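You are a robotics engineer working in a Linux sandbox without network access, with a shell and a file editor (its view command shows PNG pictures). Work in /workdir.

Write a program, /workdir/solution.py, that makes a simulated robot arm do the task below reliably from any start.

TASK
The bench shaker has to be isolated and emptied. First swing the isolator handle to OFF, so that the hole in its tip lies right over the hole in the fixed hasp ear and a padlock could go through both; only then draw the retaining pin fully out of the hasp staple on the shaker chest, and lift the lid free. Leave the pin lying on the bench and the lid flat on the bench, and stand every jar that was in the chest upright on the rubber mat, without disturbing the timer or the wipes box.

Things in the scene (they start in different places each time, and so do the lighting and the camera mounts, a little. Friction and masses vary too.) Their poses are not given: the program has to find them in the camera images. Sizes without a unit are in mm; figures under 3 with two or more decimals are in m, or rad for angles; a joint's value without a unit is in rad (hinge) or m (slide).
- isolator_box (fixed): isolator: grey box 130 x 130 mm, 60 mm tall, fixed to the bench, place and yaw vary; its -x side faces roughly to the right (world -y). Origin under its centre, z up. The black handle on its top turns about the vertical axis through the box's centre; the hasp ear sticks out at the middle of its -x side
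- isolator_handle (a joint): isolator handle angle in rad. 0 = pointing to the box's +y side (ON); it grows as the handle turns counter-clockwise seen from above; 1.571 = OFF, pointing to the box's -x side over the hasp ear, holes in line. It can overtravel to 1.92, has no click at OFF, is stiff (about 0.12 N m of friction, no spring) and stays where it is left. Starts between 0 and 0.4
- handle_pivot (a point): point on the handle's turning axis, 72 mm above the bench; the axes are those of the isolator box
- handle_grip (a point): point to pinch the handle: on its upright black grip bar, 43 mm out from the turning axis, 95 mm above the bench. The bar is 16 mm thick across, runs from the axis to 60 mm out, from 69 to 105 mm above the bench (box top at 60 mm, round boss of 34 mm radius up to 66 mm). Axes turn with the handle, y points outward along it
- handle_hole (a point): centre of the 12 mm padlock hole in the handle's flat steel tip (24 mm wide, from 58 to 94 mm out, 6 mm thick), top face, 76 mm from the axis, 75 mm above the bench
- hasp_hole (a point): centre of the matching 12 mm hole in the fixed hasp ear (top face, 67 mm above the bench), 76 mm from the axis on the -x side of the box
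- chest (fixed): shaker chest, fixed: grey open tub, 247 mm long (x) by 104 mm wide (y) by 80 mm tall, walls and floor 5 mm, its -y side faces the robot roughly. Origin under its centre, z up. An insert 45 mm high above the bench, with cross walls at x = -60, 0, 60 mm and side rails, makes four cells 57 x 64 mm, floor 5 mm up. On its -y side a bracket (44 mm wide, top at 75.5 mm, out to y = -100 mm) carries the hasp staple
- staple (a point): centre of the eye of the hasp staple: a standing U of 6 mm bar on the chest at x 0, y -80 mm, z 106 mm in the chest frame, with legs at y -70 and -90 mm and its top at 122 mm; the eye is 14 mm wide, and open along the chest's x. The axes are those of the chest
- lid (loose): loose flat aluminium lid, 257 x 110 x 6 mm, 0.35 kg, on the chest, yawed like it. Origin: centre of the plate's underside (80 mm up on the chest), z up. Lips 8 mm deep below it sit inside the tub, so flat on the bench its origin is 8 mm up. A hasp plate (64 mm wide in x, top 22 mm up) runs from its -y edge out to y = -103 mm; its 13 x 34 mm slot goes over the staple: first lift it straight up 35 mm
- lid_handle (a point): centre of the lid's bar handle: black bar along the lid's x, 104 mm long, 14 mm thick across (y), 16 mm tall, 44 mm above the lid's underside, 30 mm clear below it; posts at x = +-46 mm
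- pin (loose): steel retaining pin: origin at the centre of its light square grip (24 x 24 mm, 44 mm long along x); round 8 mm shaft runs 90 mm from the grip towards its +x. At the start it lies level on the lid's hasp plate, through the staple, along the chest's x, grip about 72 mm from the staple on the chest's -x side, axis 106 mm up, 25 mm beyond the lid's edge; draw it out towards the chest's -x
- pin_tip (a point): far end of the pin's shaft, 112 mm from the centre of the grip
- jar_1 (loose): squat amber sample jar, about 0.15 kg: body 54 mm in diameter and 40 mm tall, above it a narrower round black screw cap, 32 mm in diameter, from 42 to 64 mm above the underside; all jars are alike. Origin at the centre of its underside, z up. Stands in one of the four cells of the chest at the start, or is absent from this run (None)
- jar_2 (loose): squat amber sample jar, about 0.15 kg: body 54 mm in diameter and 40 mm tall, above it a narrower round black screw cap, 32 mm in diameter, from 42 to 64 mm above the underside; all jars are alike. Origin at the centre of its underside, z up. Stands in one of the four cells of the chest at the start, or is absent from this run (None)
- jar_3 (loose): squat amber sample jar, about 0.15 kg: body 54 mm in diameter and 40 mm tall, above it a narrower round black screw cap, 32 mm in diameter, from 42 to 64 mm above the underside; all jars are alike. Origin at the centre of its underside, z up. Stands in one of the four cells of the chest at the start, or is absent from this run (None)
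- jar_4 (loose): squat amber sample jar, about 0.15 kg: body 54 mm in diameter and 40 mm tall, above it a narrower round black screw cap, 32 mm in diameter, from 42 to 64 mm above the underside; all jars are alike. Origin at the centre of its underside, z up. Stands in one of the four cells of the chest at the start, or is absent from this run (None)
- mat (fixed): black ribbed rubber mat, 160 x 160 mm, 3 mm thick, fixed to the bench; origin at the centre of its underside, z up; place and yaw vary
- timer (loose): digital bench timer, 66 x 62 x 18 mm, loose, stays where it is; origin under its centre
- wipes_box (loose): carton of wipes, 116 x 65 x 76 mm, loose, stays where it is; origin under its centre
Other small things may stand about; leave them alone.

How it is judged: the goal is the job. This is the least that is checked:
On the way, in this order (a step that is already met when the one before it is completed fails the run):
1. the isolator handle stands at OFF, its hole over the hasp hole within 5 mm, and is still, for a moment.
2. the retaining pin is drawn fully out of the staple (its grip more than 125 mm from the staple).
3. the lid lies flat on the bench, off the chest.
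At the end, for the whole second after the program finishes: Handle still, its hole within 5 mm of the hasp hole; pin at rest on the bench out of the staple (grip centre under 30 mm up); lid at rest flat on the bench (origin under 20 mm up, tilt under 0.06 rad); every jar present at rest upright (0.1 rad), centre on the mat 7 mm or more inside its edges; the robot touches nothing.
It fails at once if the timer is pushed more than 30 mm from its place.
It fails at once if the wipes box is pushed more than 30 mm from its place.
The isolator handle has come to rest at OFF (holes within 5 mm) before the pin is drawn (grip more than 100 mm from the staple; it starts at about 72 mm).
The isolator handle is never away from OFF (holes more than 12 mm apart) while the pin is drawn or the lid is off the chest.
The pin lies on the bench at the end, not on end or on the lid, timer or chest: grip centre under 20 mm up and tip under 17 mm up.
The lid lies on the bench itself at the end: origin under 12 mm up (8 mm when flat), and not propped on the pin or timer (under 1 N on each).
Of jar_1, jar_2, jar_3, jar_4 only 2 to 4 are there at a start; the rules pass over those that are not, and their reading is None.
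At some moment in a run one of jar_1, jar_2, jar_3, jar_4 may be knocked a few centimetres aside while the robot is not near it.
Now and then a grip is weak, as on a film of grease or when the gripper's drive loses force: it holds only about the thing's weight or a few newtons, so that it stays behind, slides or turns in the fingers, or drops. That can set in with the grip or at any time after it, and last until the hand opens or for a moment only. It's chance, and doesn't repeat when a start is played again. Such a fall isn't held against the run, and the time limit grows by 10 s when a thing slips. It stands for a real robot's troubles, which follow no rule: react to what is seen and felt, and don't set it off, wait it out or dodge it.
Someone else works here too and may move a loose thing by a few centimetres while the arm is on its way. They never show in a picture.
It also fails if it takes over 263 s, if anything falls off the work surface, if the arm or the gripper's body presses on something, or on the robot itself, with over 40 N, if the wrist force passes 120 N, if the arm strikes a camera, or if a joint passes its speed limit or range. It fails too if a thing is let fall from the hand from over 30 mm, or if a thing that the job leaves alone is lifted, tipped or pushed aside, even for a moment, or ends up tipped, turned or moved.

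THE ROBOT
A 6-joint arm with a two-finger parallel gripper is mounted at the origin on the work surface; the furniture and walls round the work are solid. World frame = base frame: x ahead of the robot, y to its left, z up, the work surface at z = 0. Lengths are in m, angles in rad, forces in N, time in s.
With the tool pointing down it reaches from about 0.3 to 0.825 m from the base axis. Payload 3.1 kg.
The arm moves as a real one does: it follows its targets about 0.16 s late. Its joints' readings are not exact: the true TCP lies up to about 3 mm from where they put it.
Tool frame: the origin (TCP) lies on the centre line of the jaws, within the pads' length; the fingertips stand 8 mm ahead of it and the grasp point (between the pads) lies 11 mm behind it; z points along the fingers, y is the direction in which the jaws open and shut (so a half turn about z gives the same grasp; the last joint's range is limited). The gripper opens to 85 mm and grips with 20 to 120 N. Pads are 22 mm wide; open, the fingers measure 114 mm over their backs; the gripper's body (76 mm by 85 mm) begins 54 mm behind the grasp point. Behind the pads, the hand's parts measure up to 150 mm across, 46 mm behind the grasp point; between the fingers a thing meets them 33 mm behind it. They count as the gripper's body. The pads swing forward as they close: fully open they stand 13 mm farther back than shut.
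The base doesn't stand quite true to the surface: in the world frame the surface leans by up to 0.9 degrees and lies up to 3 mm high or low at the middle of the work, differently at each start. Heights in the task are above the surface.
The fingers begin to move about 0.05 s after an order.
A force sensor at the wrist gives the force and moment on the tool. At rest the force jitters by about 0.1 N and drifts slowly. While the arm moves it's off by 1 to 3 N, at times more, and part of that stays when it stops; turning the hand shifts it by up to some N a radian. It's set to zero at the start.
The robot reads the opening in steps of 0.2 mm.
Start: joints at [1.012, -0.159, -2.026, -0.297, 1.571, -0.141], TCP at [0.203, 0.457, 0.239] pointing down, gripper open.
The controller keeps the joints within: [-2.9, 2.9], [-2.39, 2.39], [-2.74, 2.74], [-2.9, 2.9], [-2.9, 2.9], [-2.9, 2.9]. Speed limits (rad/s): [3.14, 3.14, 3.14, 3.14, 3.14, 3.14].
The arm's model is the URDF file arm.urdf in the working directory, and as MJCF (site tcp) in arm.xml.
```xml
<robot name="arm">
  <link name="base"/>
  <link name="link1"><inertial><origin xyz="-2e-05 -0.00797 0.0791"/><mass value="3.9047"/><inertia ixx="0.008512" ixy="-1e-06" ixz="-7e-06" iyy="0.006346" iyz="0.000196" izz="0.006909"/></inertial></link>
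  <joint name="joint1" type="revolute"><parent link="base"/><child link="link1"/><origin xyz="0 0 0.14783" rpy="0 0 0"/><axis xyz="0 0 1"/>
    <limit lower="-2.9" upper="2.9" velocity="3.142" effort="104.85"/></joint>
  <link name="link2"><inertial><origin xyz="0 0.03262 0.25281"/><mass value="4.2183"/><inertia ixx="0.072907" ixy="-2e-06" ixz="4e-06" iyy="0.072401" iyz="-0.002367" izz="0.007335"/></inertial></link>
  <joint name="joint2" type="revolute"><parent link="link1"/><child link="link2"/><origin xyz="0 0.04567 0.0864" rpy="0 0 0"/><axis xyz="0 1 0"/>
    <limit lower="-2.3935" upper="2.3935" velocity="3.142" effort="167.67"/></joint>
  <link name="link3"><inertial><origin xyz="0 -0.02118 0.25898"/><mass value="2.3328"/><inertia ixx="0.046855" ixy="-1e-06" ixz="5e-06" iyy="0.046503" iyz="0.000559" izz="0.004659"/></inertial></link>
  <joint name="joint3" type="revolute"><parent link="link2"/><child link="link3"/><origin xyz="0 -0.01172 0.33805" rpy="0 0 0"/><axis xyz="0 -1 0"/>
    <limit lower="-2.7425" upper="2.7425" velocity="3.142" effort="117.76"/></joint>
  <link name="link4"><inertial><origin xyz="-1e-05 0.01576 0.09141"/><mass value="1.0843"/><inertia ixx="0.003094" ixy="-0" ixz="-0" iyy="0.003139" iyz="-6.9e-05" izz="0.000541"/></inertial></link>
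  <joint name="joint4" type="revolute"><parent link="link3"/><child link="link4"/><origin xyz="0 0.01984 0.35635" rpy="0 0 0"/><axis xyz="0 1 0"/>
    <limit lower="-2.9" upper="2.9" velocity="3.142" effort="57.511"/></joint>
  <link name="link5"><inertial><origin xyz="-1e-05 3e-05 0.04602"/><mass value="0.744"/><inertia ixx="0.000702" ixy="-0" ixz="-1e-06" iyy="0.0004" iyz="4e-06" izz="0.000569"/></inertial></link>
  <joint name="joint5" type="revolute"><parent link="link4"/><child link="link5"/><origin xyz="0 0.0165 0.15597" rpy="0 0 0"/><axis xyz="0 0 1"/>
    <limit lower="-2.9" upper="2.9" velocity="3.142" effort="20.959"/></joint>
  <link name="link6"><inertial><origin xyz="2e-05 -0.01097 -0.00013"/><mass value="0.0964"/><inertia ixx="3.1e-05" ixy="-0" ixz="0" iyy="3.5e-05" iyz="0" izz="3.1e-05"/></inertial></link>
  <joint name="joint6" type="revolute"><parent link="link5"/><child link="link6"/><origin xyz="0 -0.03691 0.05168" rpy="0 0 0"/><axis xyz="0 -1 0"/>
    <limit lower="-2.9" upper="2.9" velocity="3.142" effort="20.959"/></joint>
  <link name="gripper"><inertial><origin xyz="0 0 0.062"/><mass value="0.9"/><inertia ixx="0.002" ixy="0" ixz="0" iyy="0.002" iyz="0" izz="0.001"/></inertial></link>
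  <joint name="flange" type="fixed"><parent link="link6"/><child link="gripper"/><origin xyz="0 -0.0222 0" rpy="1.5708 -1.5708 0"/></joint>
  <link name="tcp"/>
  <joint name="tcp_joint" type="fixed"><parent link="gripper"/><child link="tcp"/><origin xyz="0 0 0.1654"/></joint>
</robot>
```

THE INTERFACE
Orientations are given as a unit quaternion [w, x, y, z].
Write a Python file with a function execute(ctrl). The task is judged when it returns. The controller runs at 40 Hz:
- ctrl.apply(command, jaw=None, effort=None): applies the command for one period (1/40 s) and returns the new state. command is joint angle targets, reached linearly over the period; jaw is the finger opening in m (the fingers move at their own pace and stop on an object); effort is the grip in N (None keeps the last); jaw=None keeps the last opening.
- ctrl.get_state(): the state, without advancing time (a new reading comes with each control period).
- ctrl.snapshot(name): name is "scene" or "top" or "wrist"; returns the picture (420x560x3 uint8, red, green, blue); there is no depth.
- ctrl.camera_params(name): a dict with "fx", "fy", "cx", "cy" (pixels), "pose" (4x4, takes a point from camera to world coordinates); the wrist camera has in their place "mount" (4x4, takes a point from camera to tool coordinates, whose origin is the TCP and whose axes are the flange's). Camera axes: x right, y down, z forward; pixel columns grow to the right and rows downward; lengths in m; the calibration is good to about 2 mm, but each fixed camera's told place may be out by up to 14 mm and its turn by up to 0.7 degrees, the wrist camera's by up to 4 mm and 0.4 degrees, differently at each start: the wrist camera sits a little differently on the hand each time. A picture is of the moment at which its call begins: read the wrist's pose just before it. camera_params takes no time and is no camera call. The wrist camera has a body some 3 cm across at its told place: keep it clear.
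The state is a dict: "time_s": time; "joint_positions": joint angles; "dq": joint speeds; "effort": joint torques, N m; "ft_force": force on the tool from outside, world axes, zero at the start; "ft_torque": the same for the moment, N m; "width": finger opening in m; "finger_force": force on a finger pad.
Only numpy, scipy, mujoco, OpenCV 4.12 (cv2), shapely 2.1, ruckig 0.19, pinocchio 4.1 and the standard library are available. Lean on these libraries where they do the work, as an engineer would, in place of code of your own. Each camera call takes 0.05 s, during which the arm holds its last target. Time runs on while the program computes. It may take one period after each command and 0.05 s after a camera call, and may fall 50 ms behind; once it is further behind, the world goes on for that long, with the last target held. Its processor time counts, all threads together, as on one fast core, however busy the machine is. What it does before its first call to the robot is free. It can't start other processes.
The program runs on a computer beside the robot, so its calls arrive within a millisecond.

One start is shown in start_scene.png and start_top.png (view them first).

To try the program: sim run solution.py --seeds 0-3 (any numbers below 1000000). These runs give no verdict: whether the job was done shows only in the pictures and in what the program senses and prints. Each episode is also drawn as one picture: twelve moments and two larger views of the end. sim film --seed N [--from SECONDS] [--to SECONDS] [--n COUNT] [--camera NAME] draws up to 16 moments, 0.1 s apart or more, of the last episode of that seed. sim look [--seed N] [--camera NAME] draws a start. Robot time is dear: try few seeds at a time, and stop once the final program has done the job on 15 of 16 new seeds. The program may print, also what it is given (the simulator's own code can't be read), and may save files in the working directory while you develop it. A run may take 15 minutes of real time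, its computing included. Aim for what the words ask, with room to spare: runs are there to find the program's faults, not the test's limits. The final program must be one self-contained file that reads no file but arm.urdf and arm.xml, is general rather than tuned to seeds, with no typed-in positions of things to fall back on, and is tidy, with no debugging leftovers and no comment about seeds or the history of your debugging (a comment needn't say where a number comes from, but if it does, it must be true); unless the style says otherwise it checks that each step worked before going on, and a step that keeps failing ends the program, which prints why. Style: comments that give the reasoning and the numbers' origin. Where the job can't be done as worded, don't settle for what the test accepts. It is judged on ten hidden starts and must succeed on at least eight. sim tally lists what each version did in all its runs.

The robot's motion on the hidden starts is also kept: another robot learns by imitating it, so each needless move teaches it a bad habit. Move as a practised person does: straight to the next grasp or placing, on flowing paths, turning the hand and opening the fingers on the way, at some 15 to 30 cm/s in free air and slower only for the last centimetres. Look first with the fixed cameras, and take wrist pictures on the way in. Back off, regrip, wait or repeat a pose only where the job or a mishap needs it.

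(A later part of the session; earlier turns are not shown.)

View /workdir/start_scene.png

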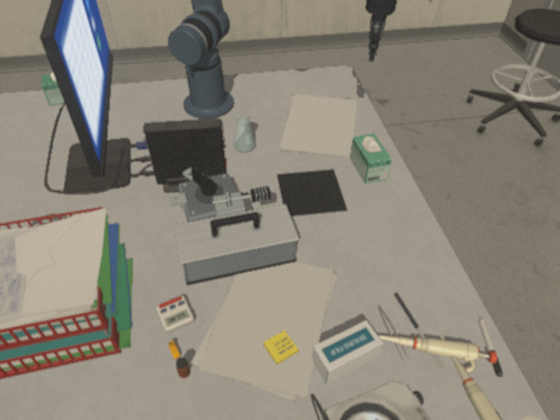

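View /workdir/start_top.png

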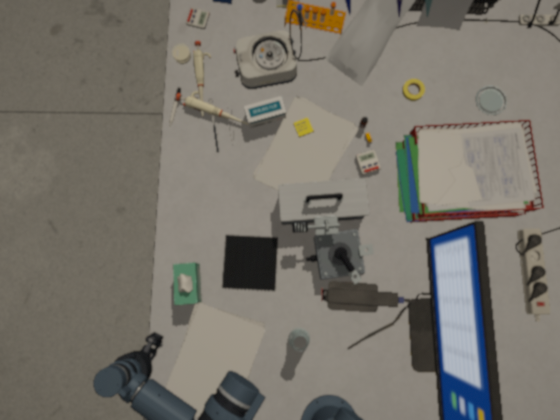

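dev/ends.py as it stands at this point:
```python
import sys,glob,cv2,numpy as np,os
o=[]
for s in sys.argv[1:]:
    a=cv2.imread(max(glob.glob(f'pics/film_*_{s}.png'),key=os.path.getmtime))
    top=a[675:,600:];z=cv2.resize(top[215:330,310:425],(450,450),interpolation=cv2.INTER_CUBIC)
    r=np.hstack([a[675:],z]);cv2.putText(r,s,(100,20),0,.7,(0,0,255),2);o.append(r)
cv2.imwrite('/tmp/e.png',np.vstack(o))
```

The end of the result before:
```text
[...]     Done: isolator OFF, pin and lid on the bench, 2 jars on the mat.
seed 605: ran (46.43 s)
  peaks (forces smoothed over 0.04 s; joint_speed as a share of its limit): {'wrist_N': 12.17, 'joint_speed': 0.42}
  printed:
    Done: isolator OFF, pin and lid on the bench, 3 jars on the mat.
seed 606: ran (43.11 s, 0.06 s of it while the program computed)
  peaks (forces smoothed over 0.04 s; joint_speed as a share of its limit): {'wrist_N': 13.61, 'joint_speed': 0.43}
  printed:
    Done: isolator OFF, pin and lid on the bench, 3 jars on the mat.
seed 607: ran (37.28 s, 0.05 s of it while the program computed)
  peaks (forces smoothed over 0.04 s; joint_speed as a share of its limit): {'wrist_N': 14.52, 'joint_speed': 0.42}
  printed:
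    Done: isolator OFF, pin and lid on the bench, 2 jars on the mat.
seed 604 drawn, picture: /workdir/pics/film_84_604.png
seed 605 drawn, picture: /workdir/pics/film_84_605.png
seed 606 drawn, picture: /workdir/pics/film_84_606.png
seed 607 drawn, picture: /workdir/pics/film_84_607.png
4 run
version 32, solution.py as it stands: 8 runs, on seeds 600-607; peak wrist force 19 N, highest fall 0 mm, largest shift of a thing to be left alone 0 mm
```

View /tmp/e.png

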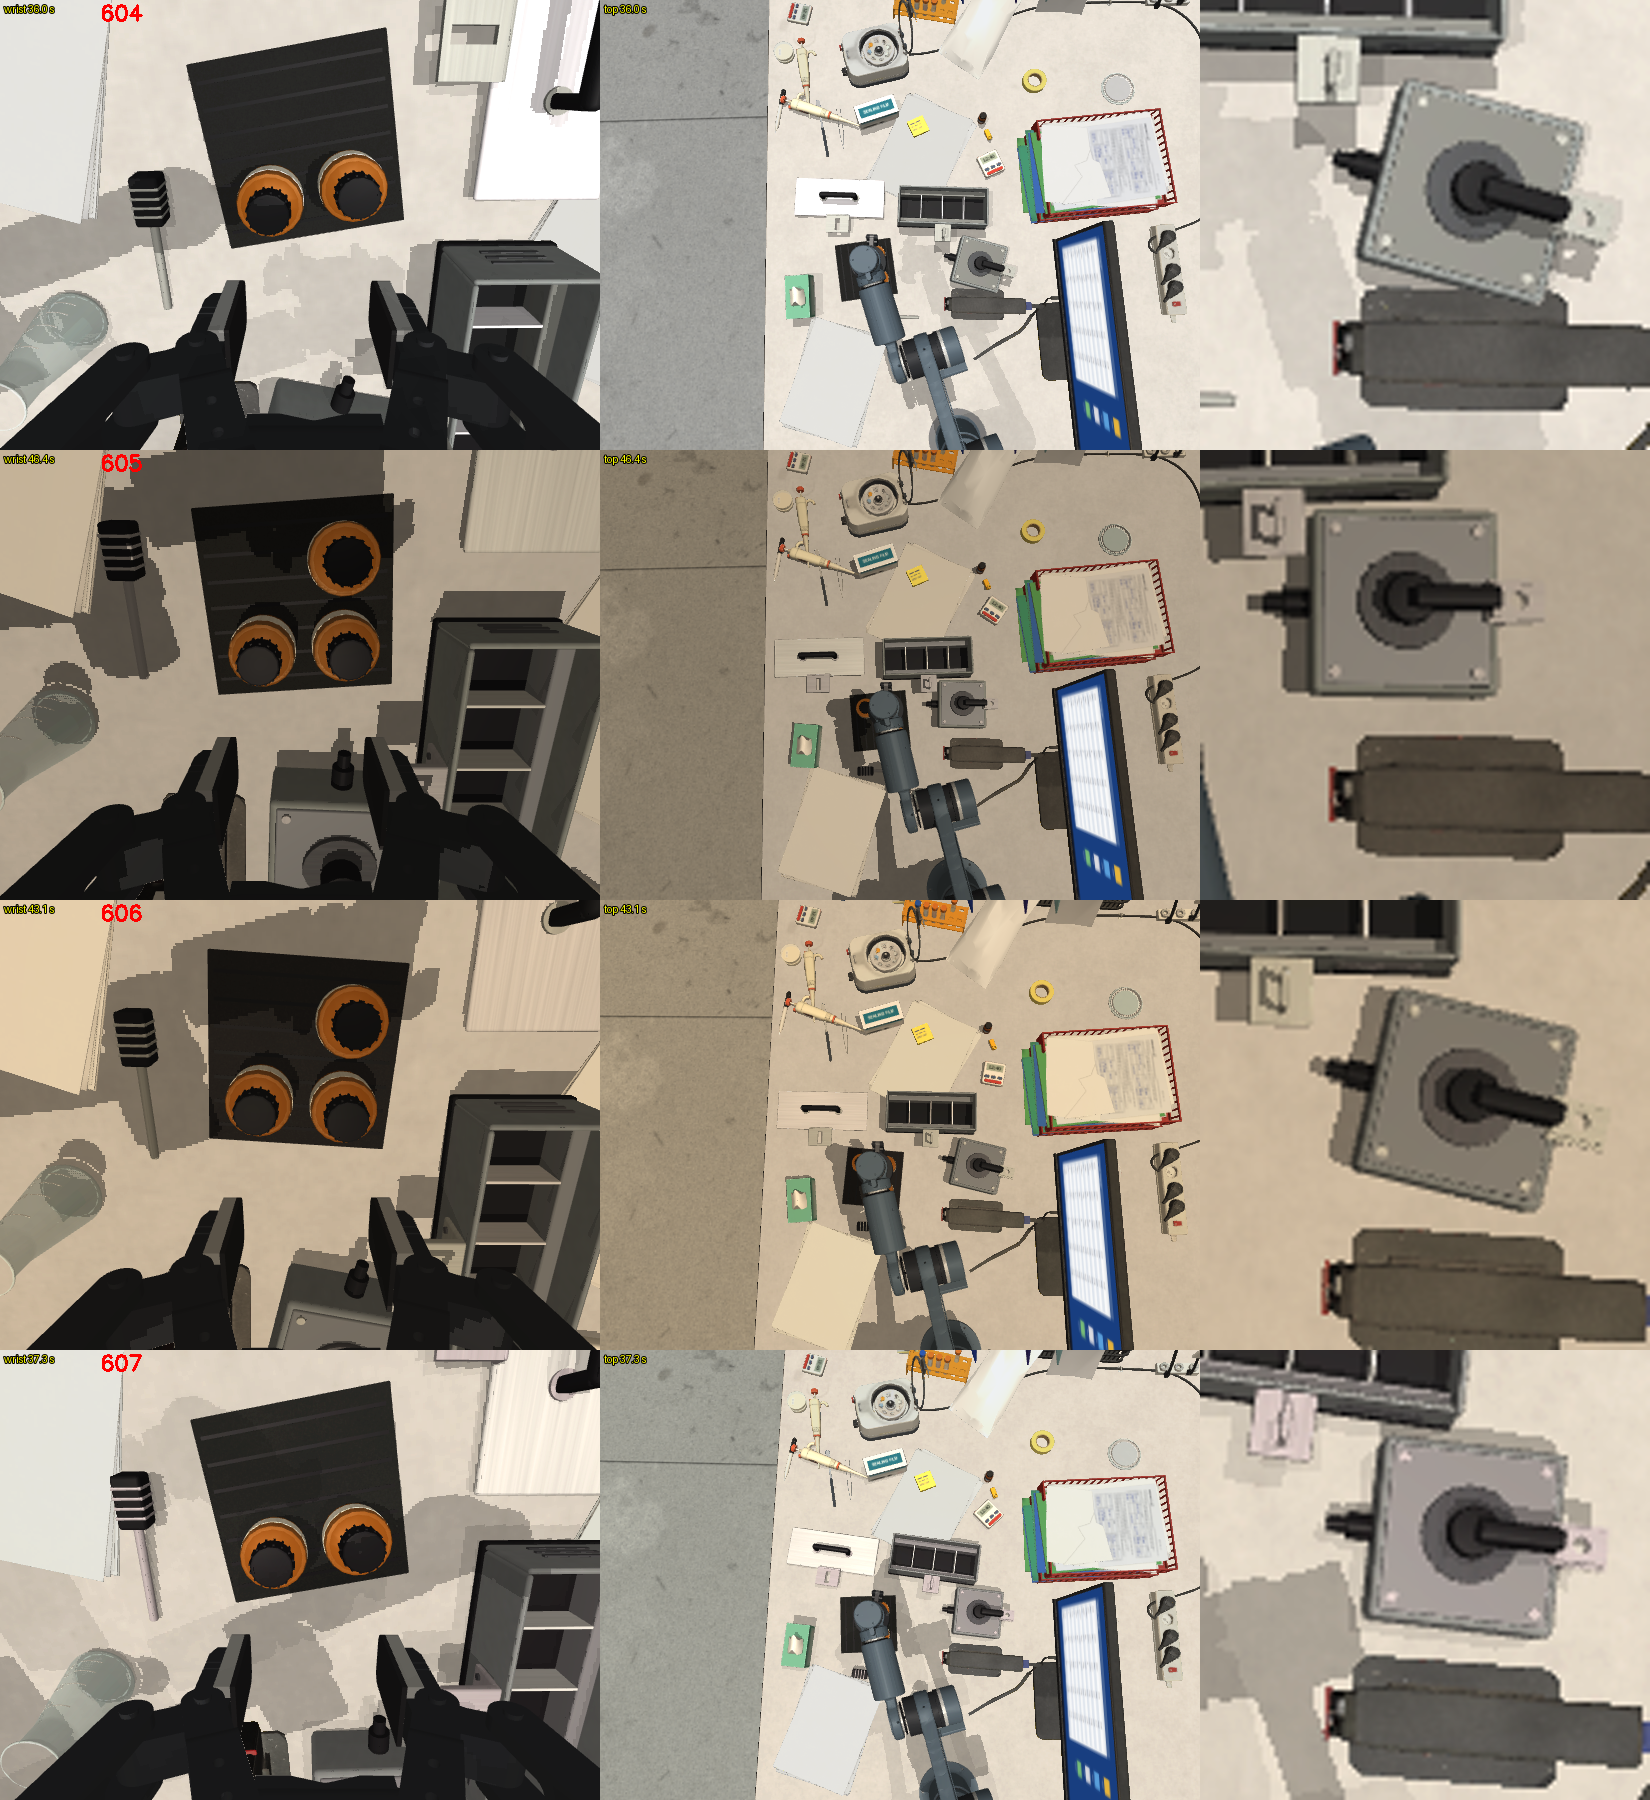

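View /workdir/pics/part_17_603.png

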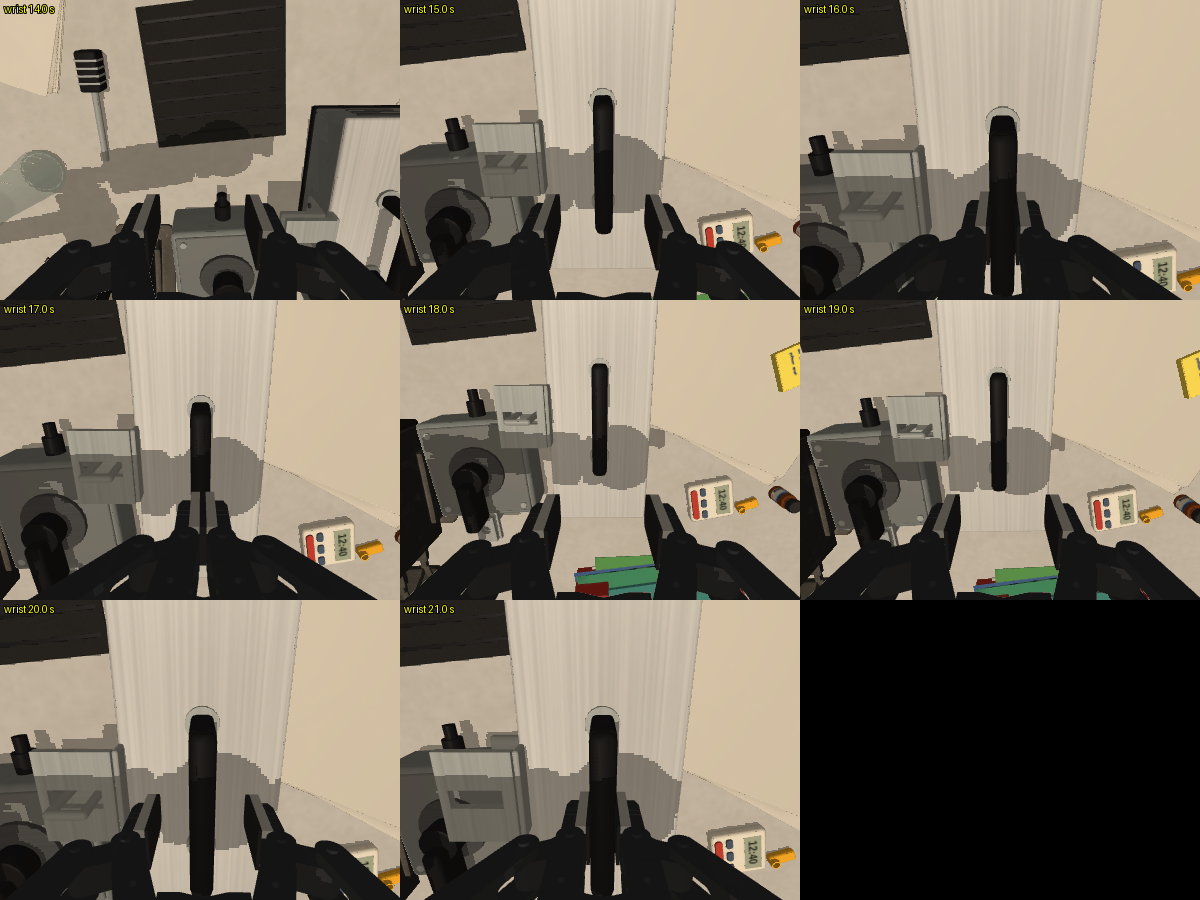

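```bash
cd /workdir && sim run solution.py --seeds 608-611 && python dev/ends.py 608 609 610 611; sim tally | tail -1
```

View /tmp/e.png

View /workdir/pics/film_84_605.png

```text
seed 608: ran (54.23 s, 0.05 s of it while the program computed)
  peaks (forces smoothed over 0.04 s; joint_speed as a share of its limit): {'wrist_N': 12.95, 'joint_speed': 0.44}
  printed:
    Done: isolator OFF, pin and lid on the bench, 4 jars on the mat.
seed 609: ran (56.55 s, 0.05 s of it while the program computed)
  peaks (forces smoothed over 0.04 s; joint_speed as a share of its limit): {'wrist_N': 26.36, 'joint_speed': 0.43}; upsets: ['jar_1 knocked at 27.9 s']
  printed:
    Done: isolator OFF, pin and lid on the bench, 4 jars on the mat.
seed 610: ran (36.33 s)
  peaks (forces smoothed over 0.04 s; joint_speed as a share of its limit): {'wrist_N': 13.79, 'joint_speed': 0.43}
  printed:
    Done: isolator OFF, pin and lid on the bench, 2 jars on the mat.
seed 611: ran (51.05 s, 0.05 s of it while the program computed)
  peaks (forces smoothed over 0.04 s; joint_speed as a share of its limit): {'wrist_N': 11.92, 'joint_speed': 0.43}; upsets: ['jar_4 knocked at 33.2 s']
  printed:
    Done: isolator OFF, pin and lid on the bench, 4 jars on the mat.
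seed 608 drawn, picture: /workdir/pics/film_88_608.png
seed 609 drawn, picture: /workdir/pics/film_88_609.png
seed 610 drawn, picture: /workdir/pics/film_88_610.png
seed 611 drawn, picture: /workdir/pics/film_88_611.png
4 run
version 32, solution.py as it stands: 12 runs, on seeds 600-611; peak wrist force 26 N, highest fall 7 mm, largest shift of a thing to be left alone 0 mm
```

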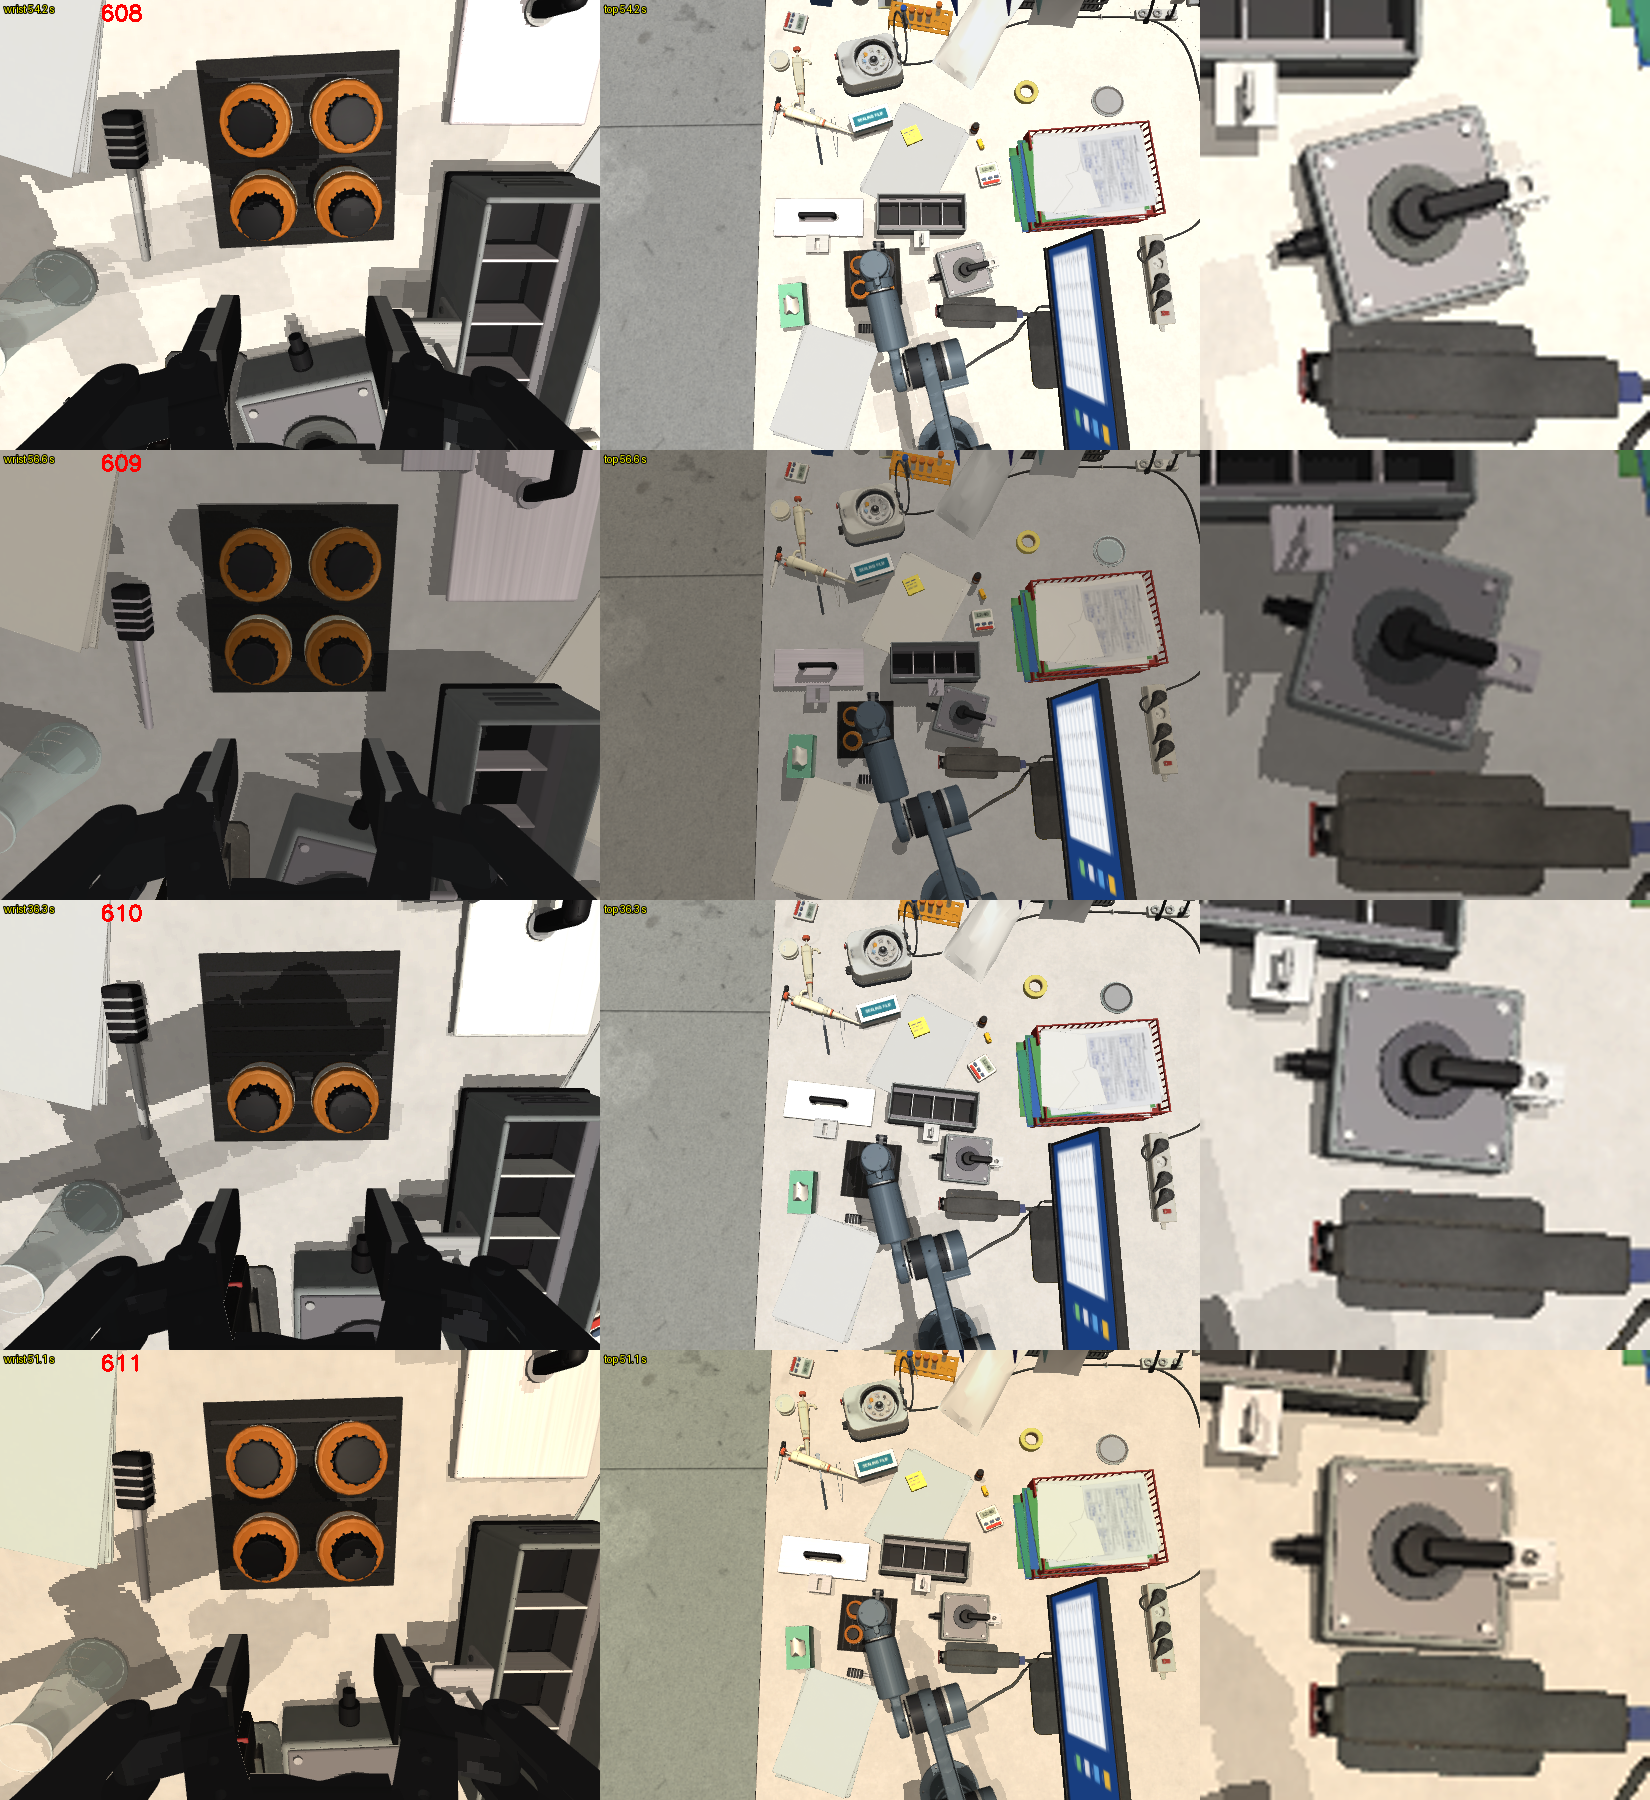

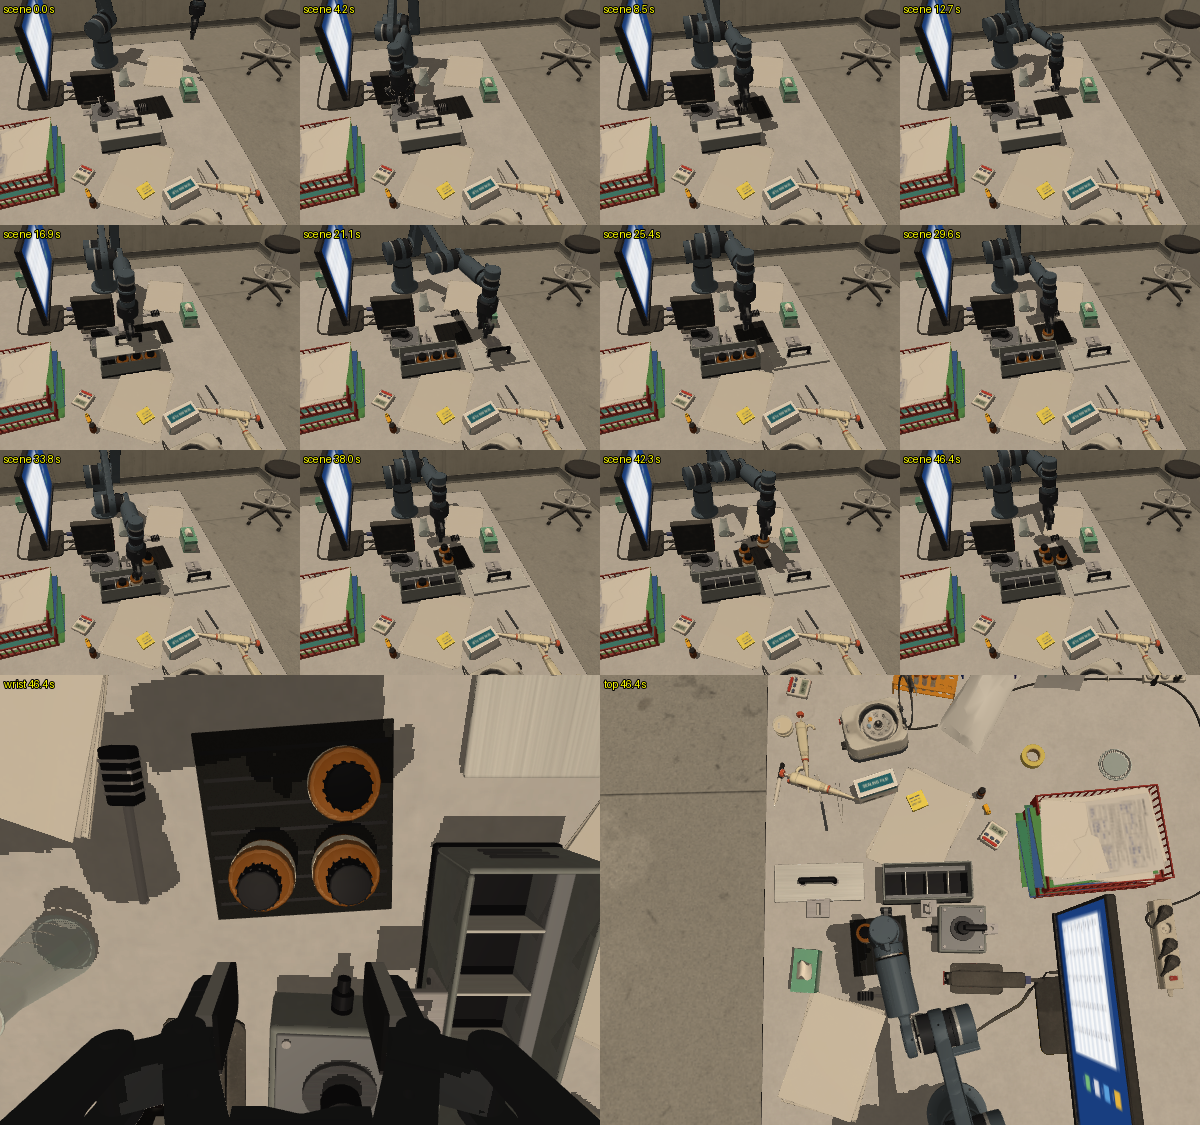

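```bash
cd /workdir && sim run solution.py --seeds 612-615 && python dev/ends.py 612 613 614 615; sim tally | tail -1; python -c "
import cv2,numpy as np
cv2.imwrite('/tmp/b.png',np.vstack([cv2.imread(f'pics/film_88_{s}.png')[:675] for s in (608,609)]))"
```

View /tmp/e.png

View /tmp/b.png

```text
seed 612: ran (36.4 s)
  peaks (forces smoothed over 0.04 s; joint_speed as a share of its limit): {'wrist_N': 11.98, 'joint_speed': 0.45}; upsets: ['jar_4 knocked at 8.7 s']
  printed:
    Done: isolator OFF, pin and lid on the bench, 2 jars on the mat.
seed 613: ran (35.68 s, 0.05 s of it while the program computed)
  peaks (forces smoothed over 0.04 s; joint_speed as a share of its limit): {'wrist_N': 14.47, 'joint_speed': 0.43}
  printed:
    Done: isolator OFF, pin and lid on the bench, 2 jars on the mat.
seed 614: ran (45.85 s, 0.05 s of it while the program computed)
  peaks (forces smoothed over 0.04 s; joint_speed as a share of its limit): {'wrist_N': 12.27, 'joint_speed': 0.45}
  printed:
    Done: isolator OFF, pin and lid on the bench, 2 jars on the mat.
seed 615: ran (40.65 s, 0.05 s of it while the program computed)
  peaks (forces smoothed over 0.04 s; joint_speed as a share of its limit): {'wrist_N': 12.34, 'joint_speed': 0.45}
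  printed:
    Done: isolator OFF, pin and lid on the bench, 2 jars on the mat.
seed 612 drawn, picture: /workdir/pics/film_92_612.png
seed 613 drawn, picture: /workdir/pics/film_92_613.png
seed 614 drawn, picture: /workdir/pics/film_92_614.png
seed 615 drawn, picture: /workdir/pics/film_92_615.png
4 run
version 32, solution.py as it stands: 16 runs, on seeds 600-615; peak wrist force 26 N, highest fall 7 mm, largest shift of a thing to be left alone 0 mm
```

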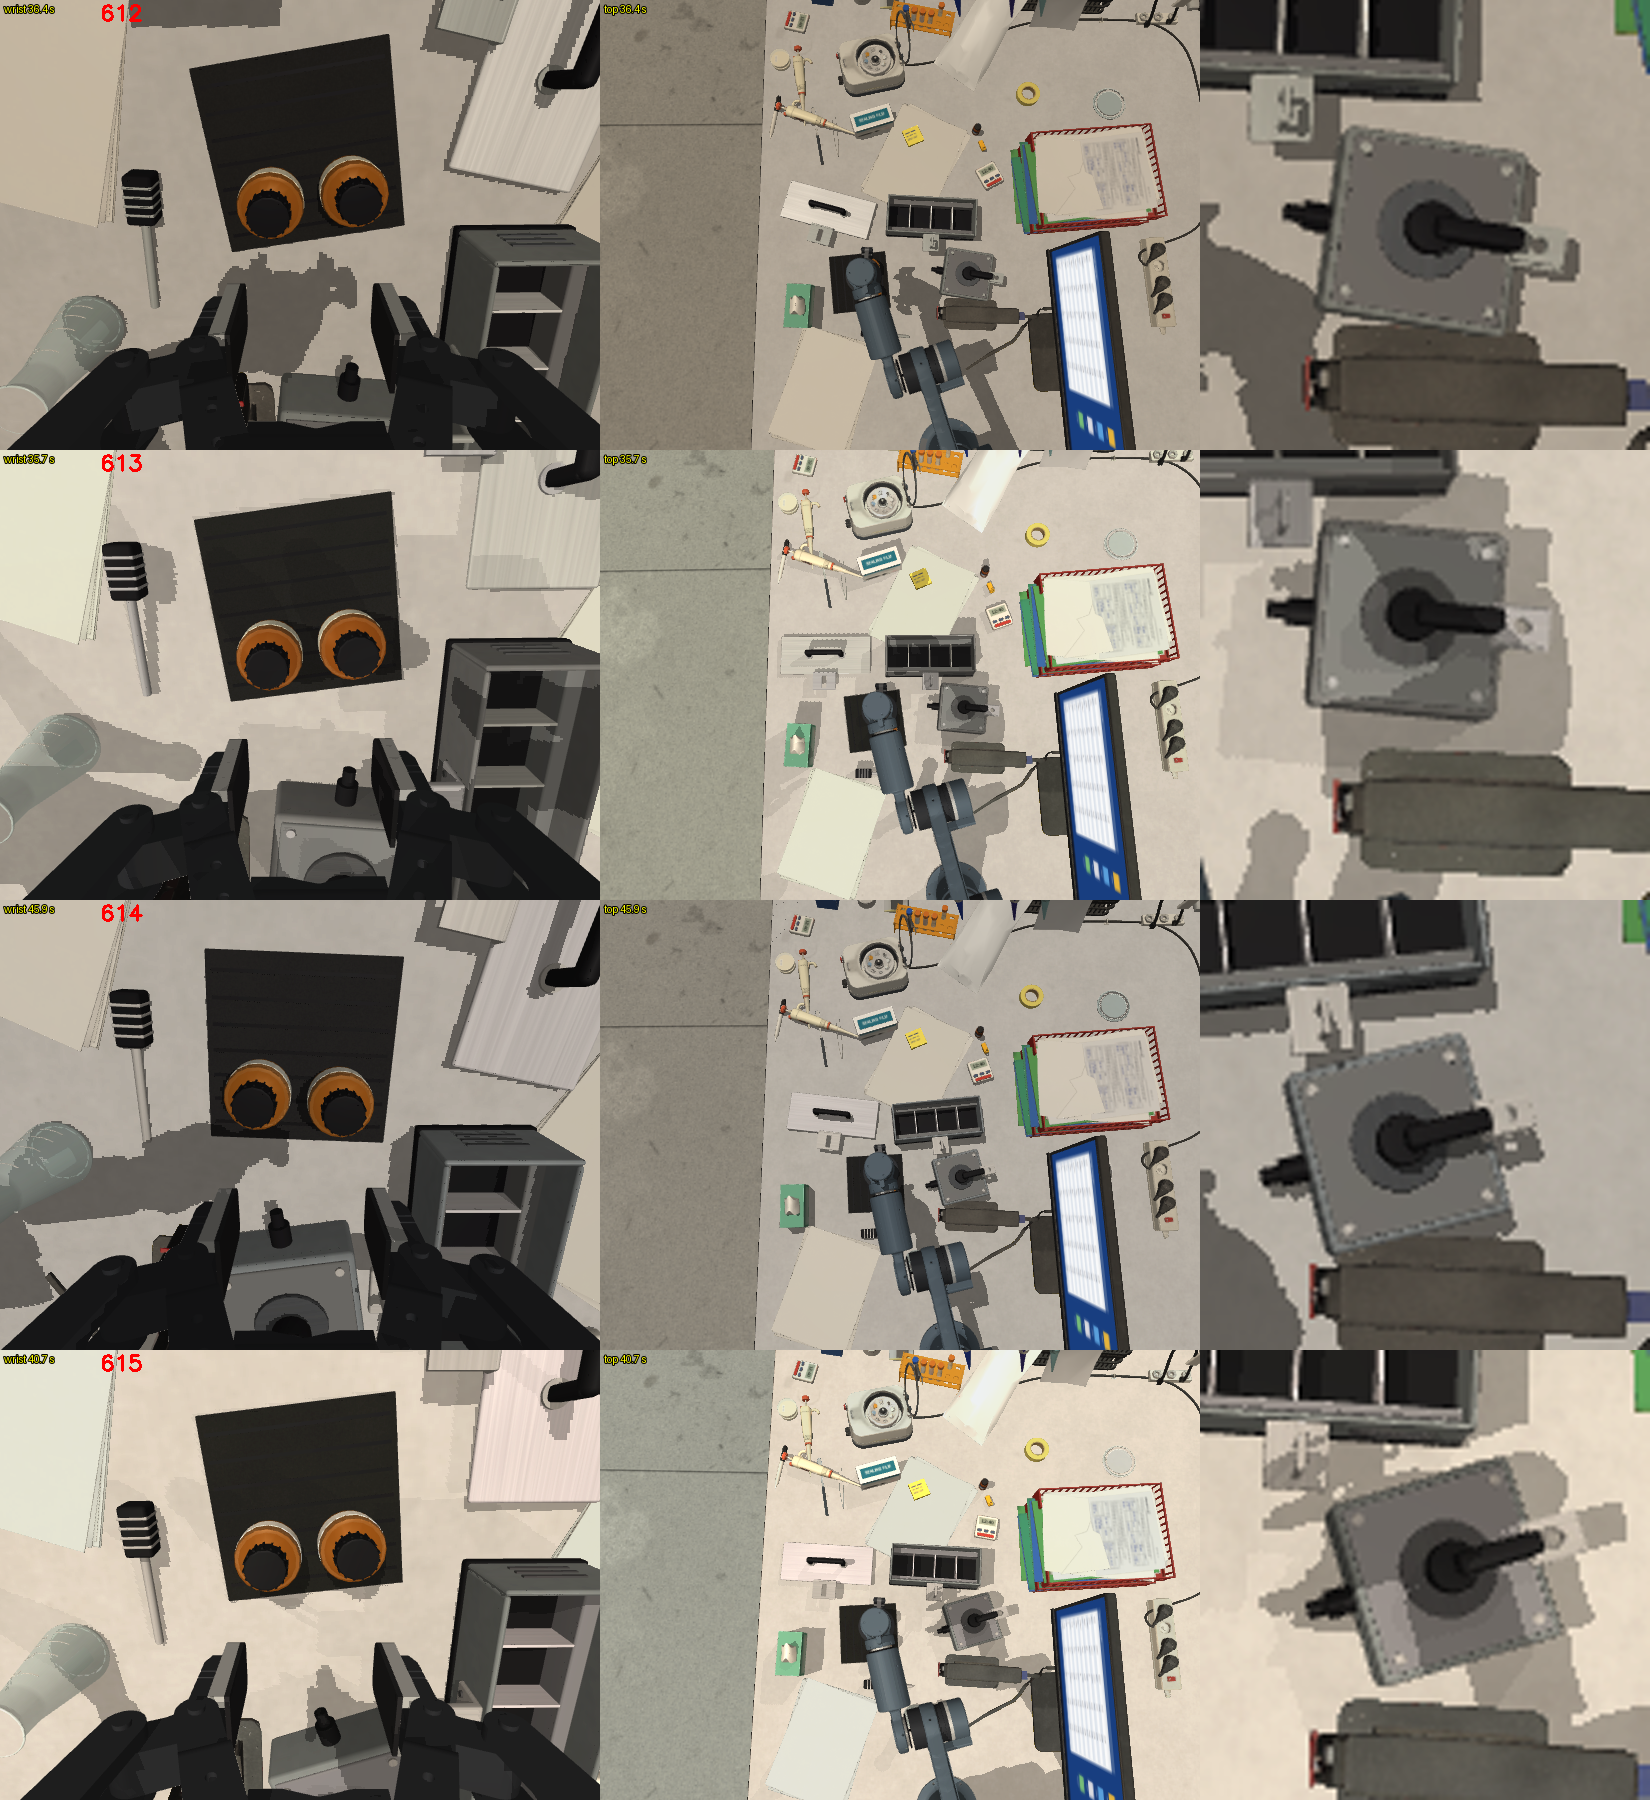

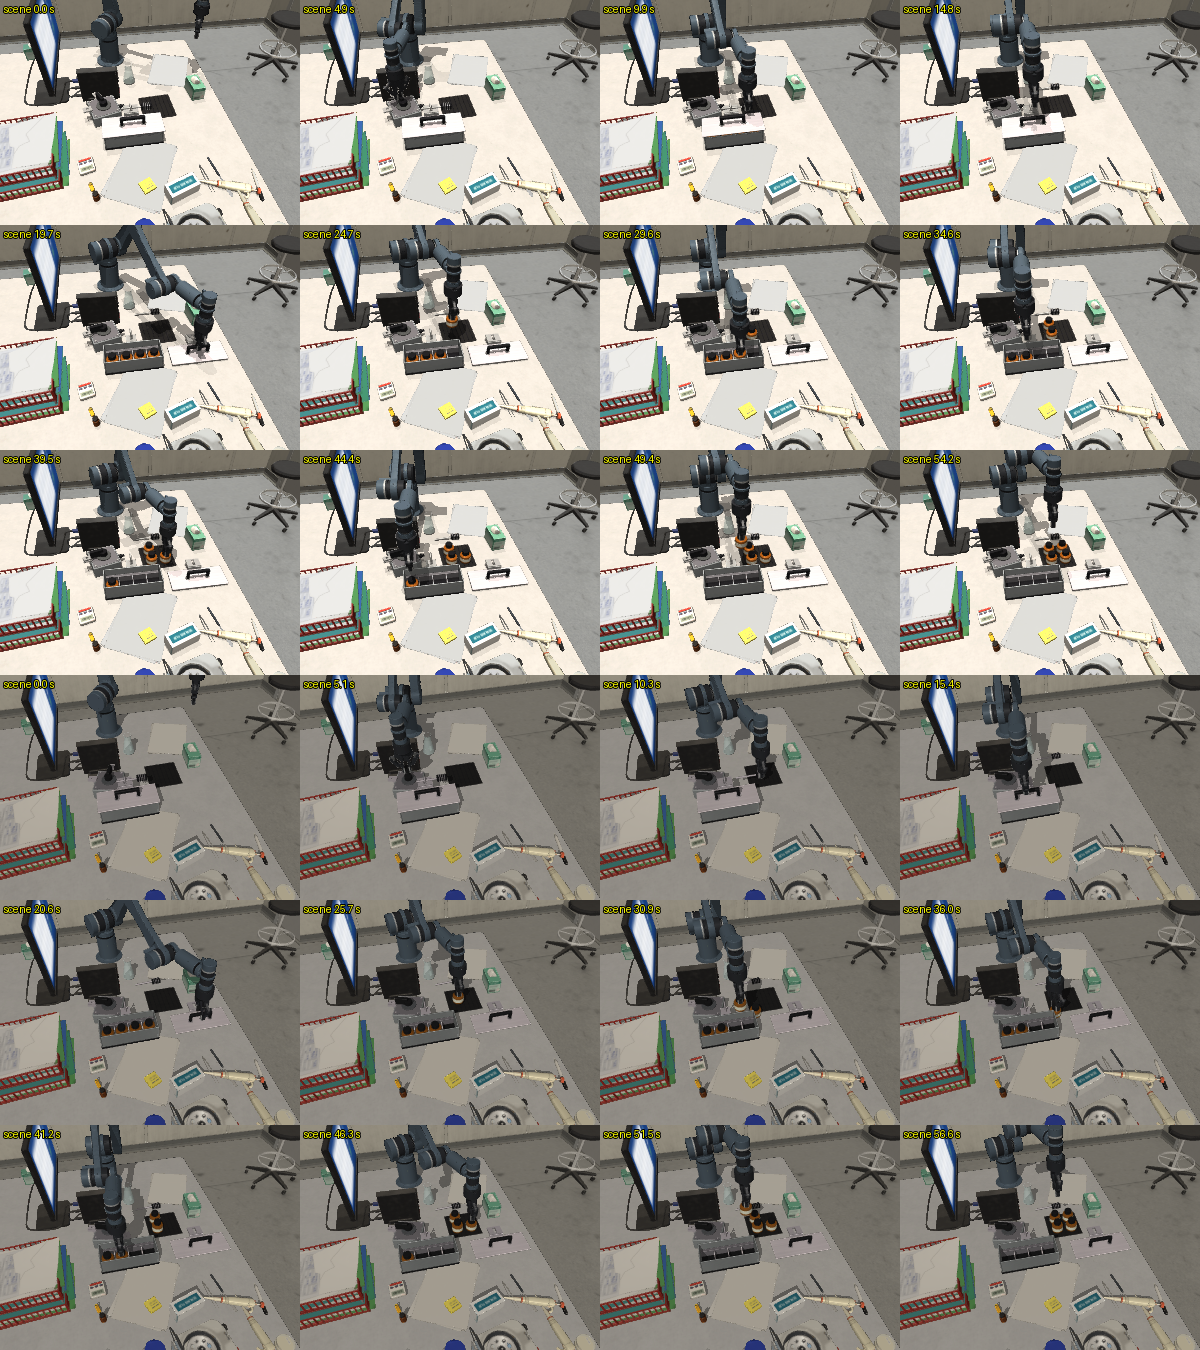

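```bash
cd /workdir && sim film --seed 614 --from 21 --to 41 --n 16 --camera wrist; sim film --seed 615 --from 21 --to 36 --n 16 --camera wrist; md5sum solution.py; grep -n -i "seed\|print(\|open(" solution.py
```

View /workdir/pics/part_18_614.png

View /workdir/pics/part_19_615.png

```text
picture: /workdir/pics/part_18_614.png
picture: /workdir/pics/part_19_615.png
bc881c789f985e1e05d25140d9ff30e5  solution.py
1534:        print(f"Done: isolator OFF, pin and lid on the bench, {len(job.jars)} jars on the mat.")
1536:        print("Stopped:", reason)
1538:        print("Stopped: the hand met something in what should have been free air.")
```

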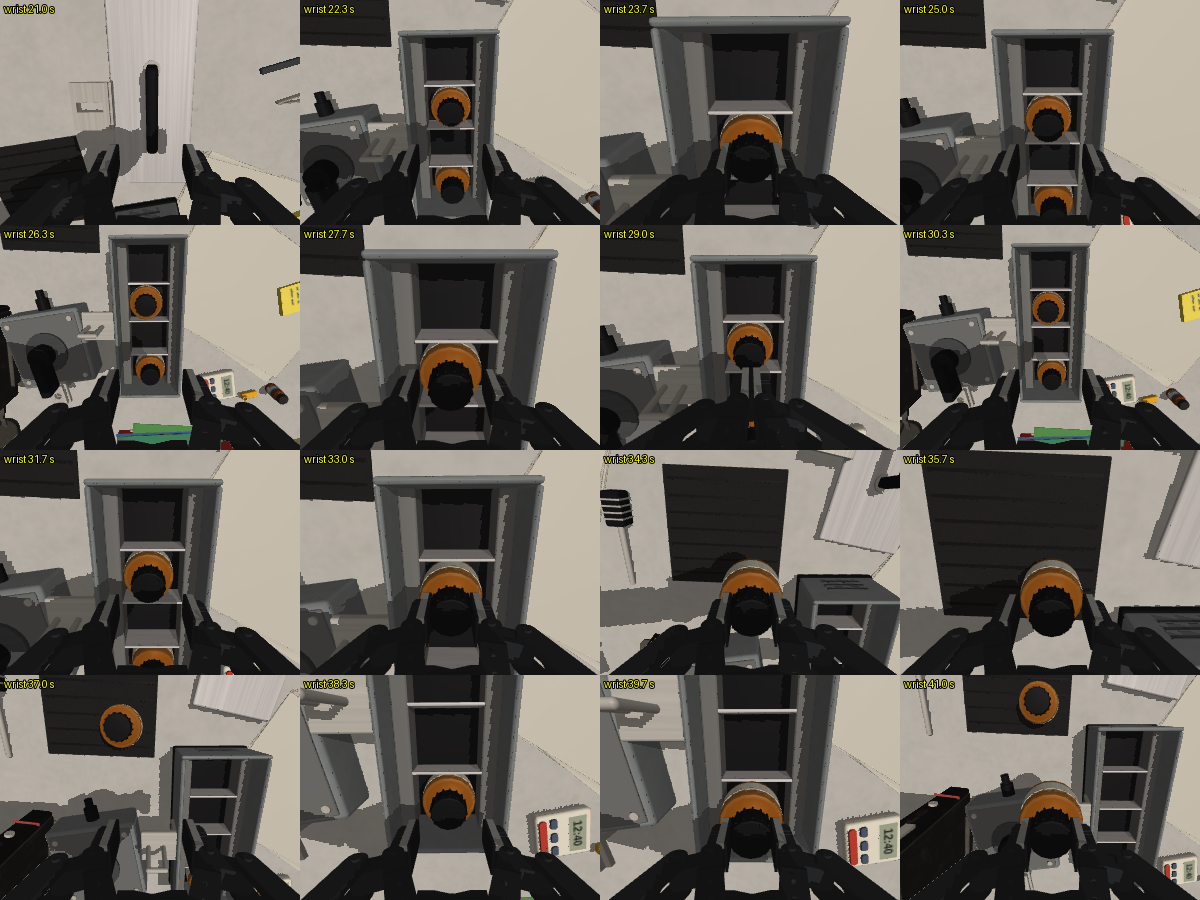

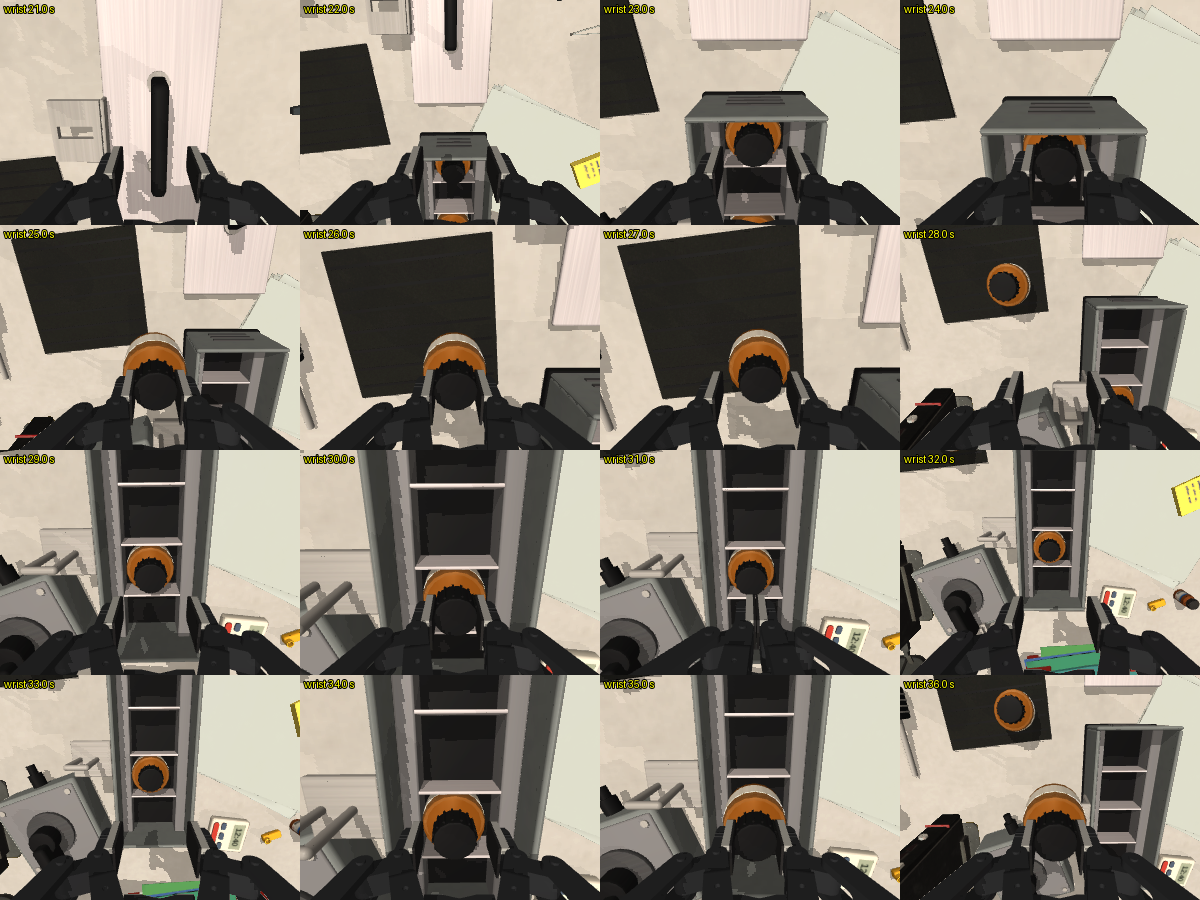

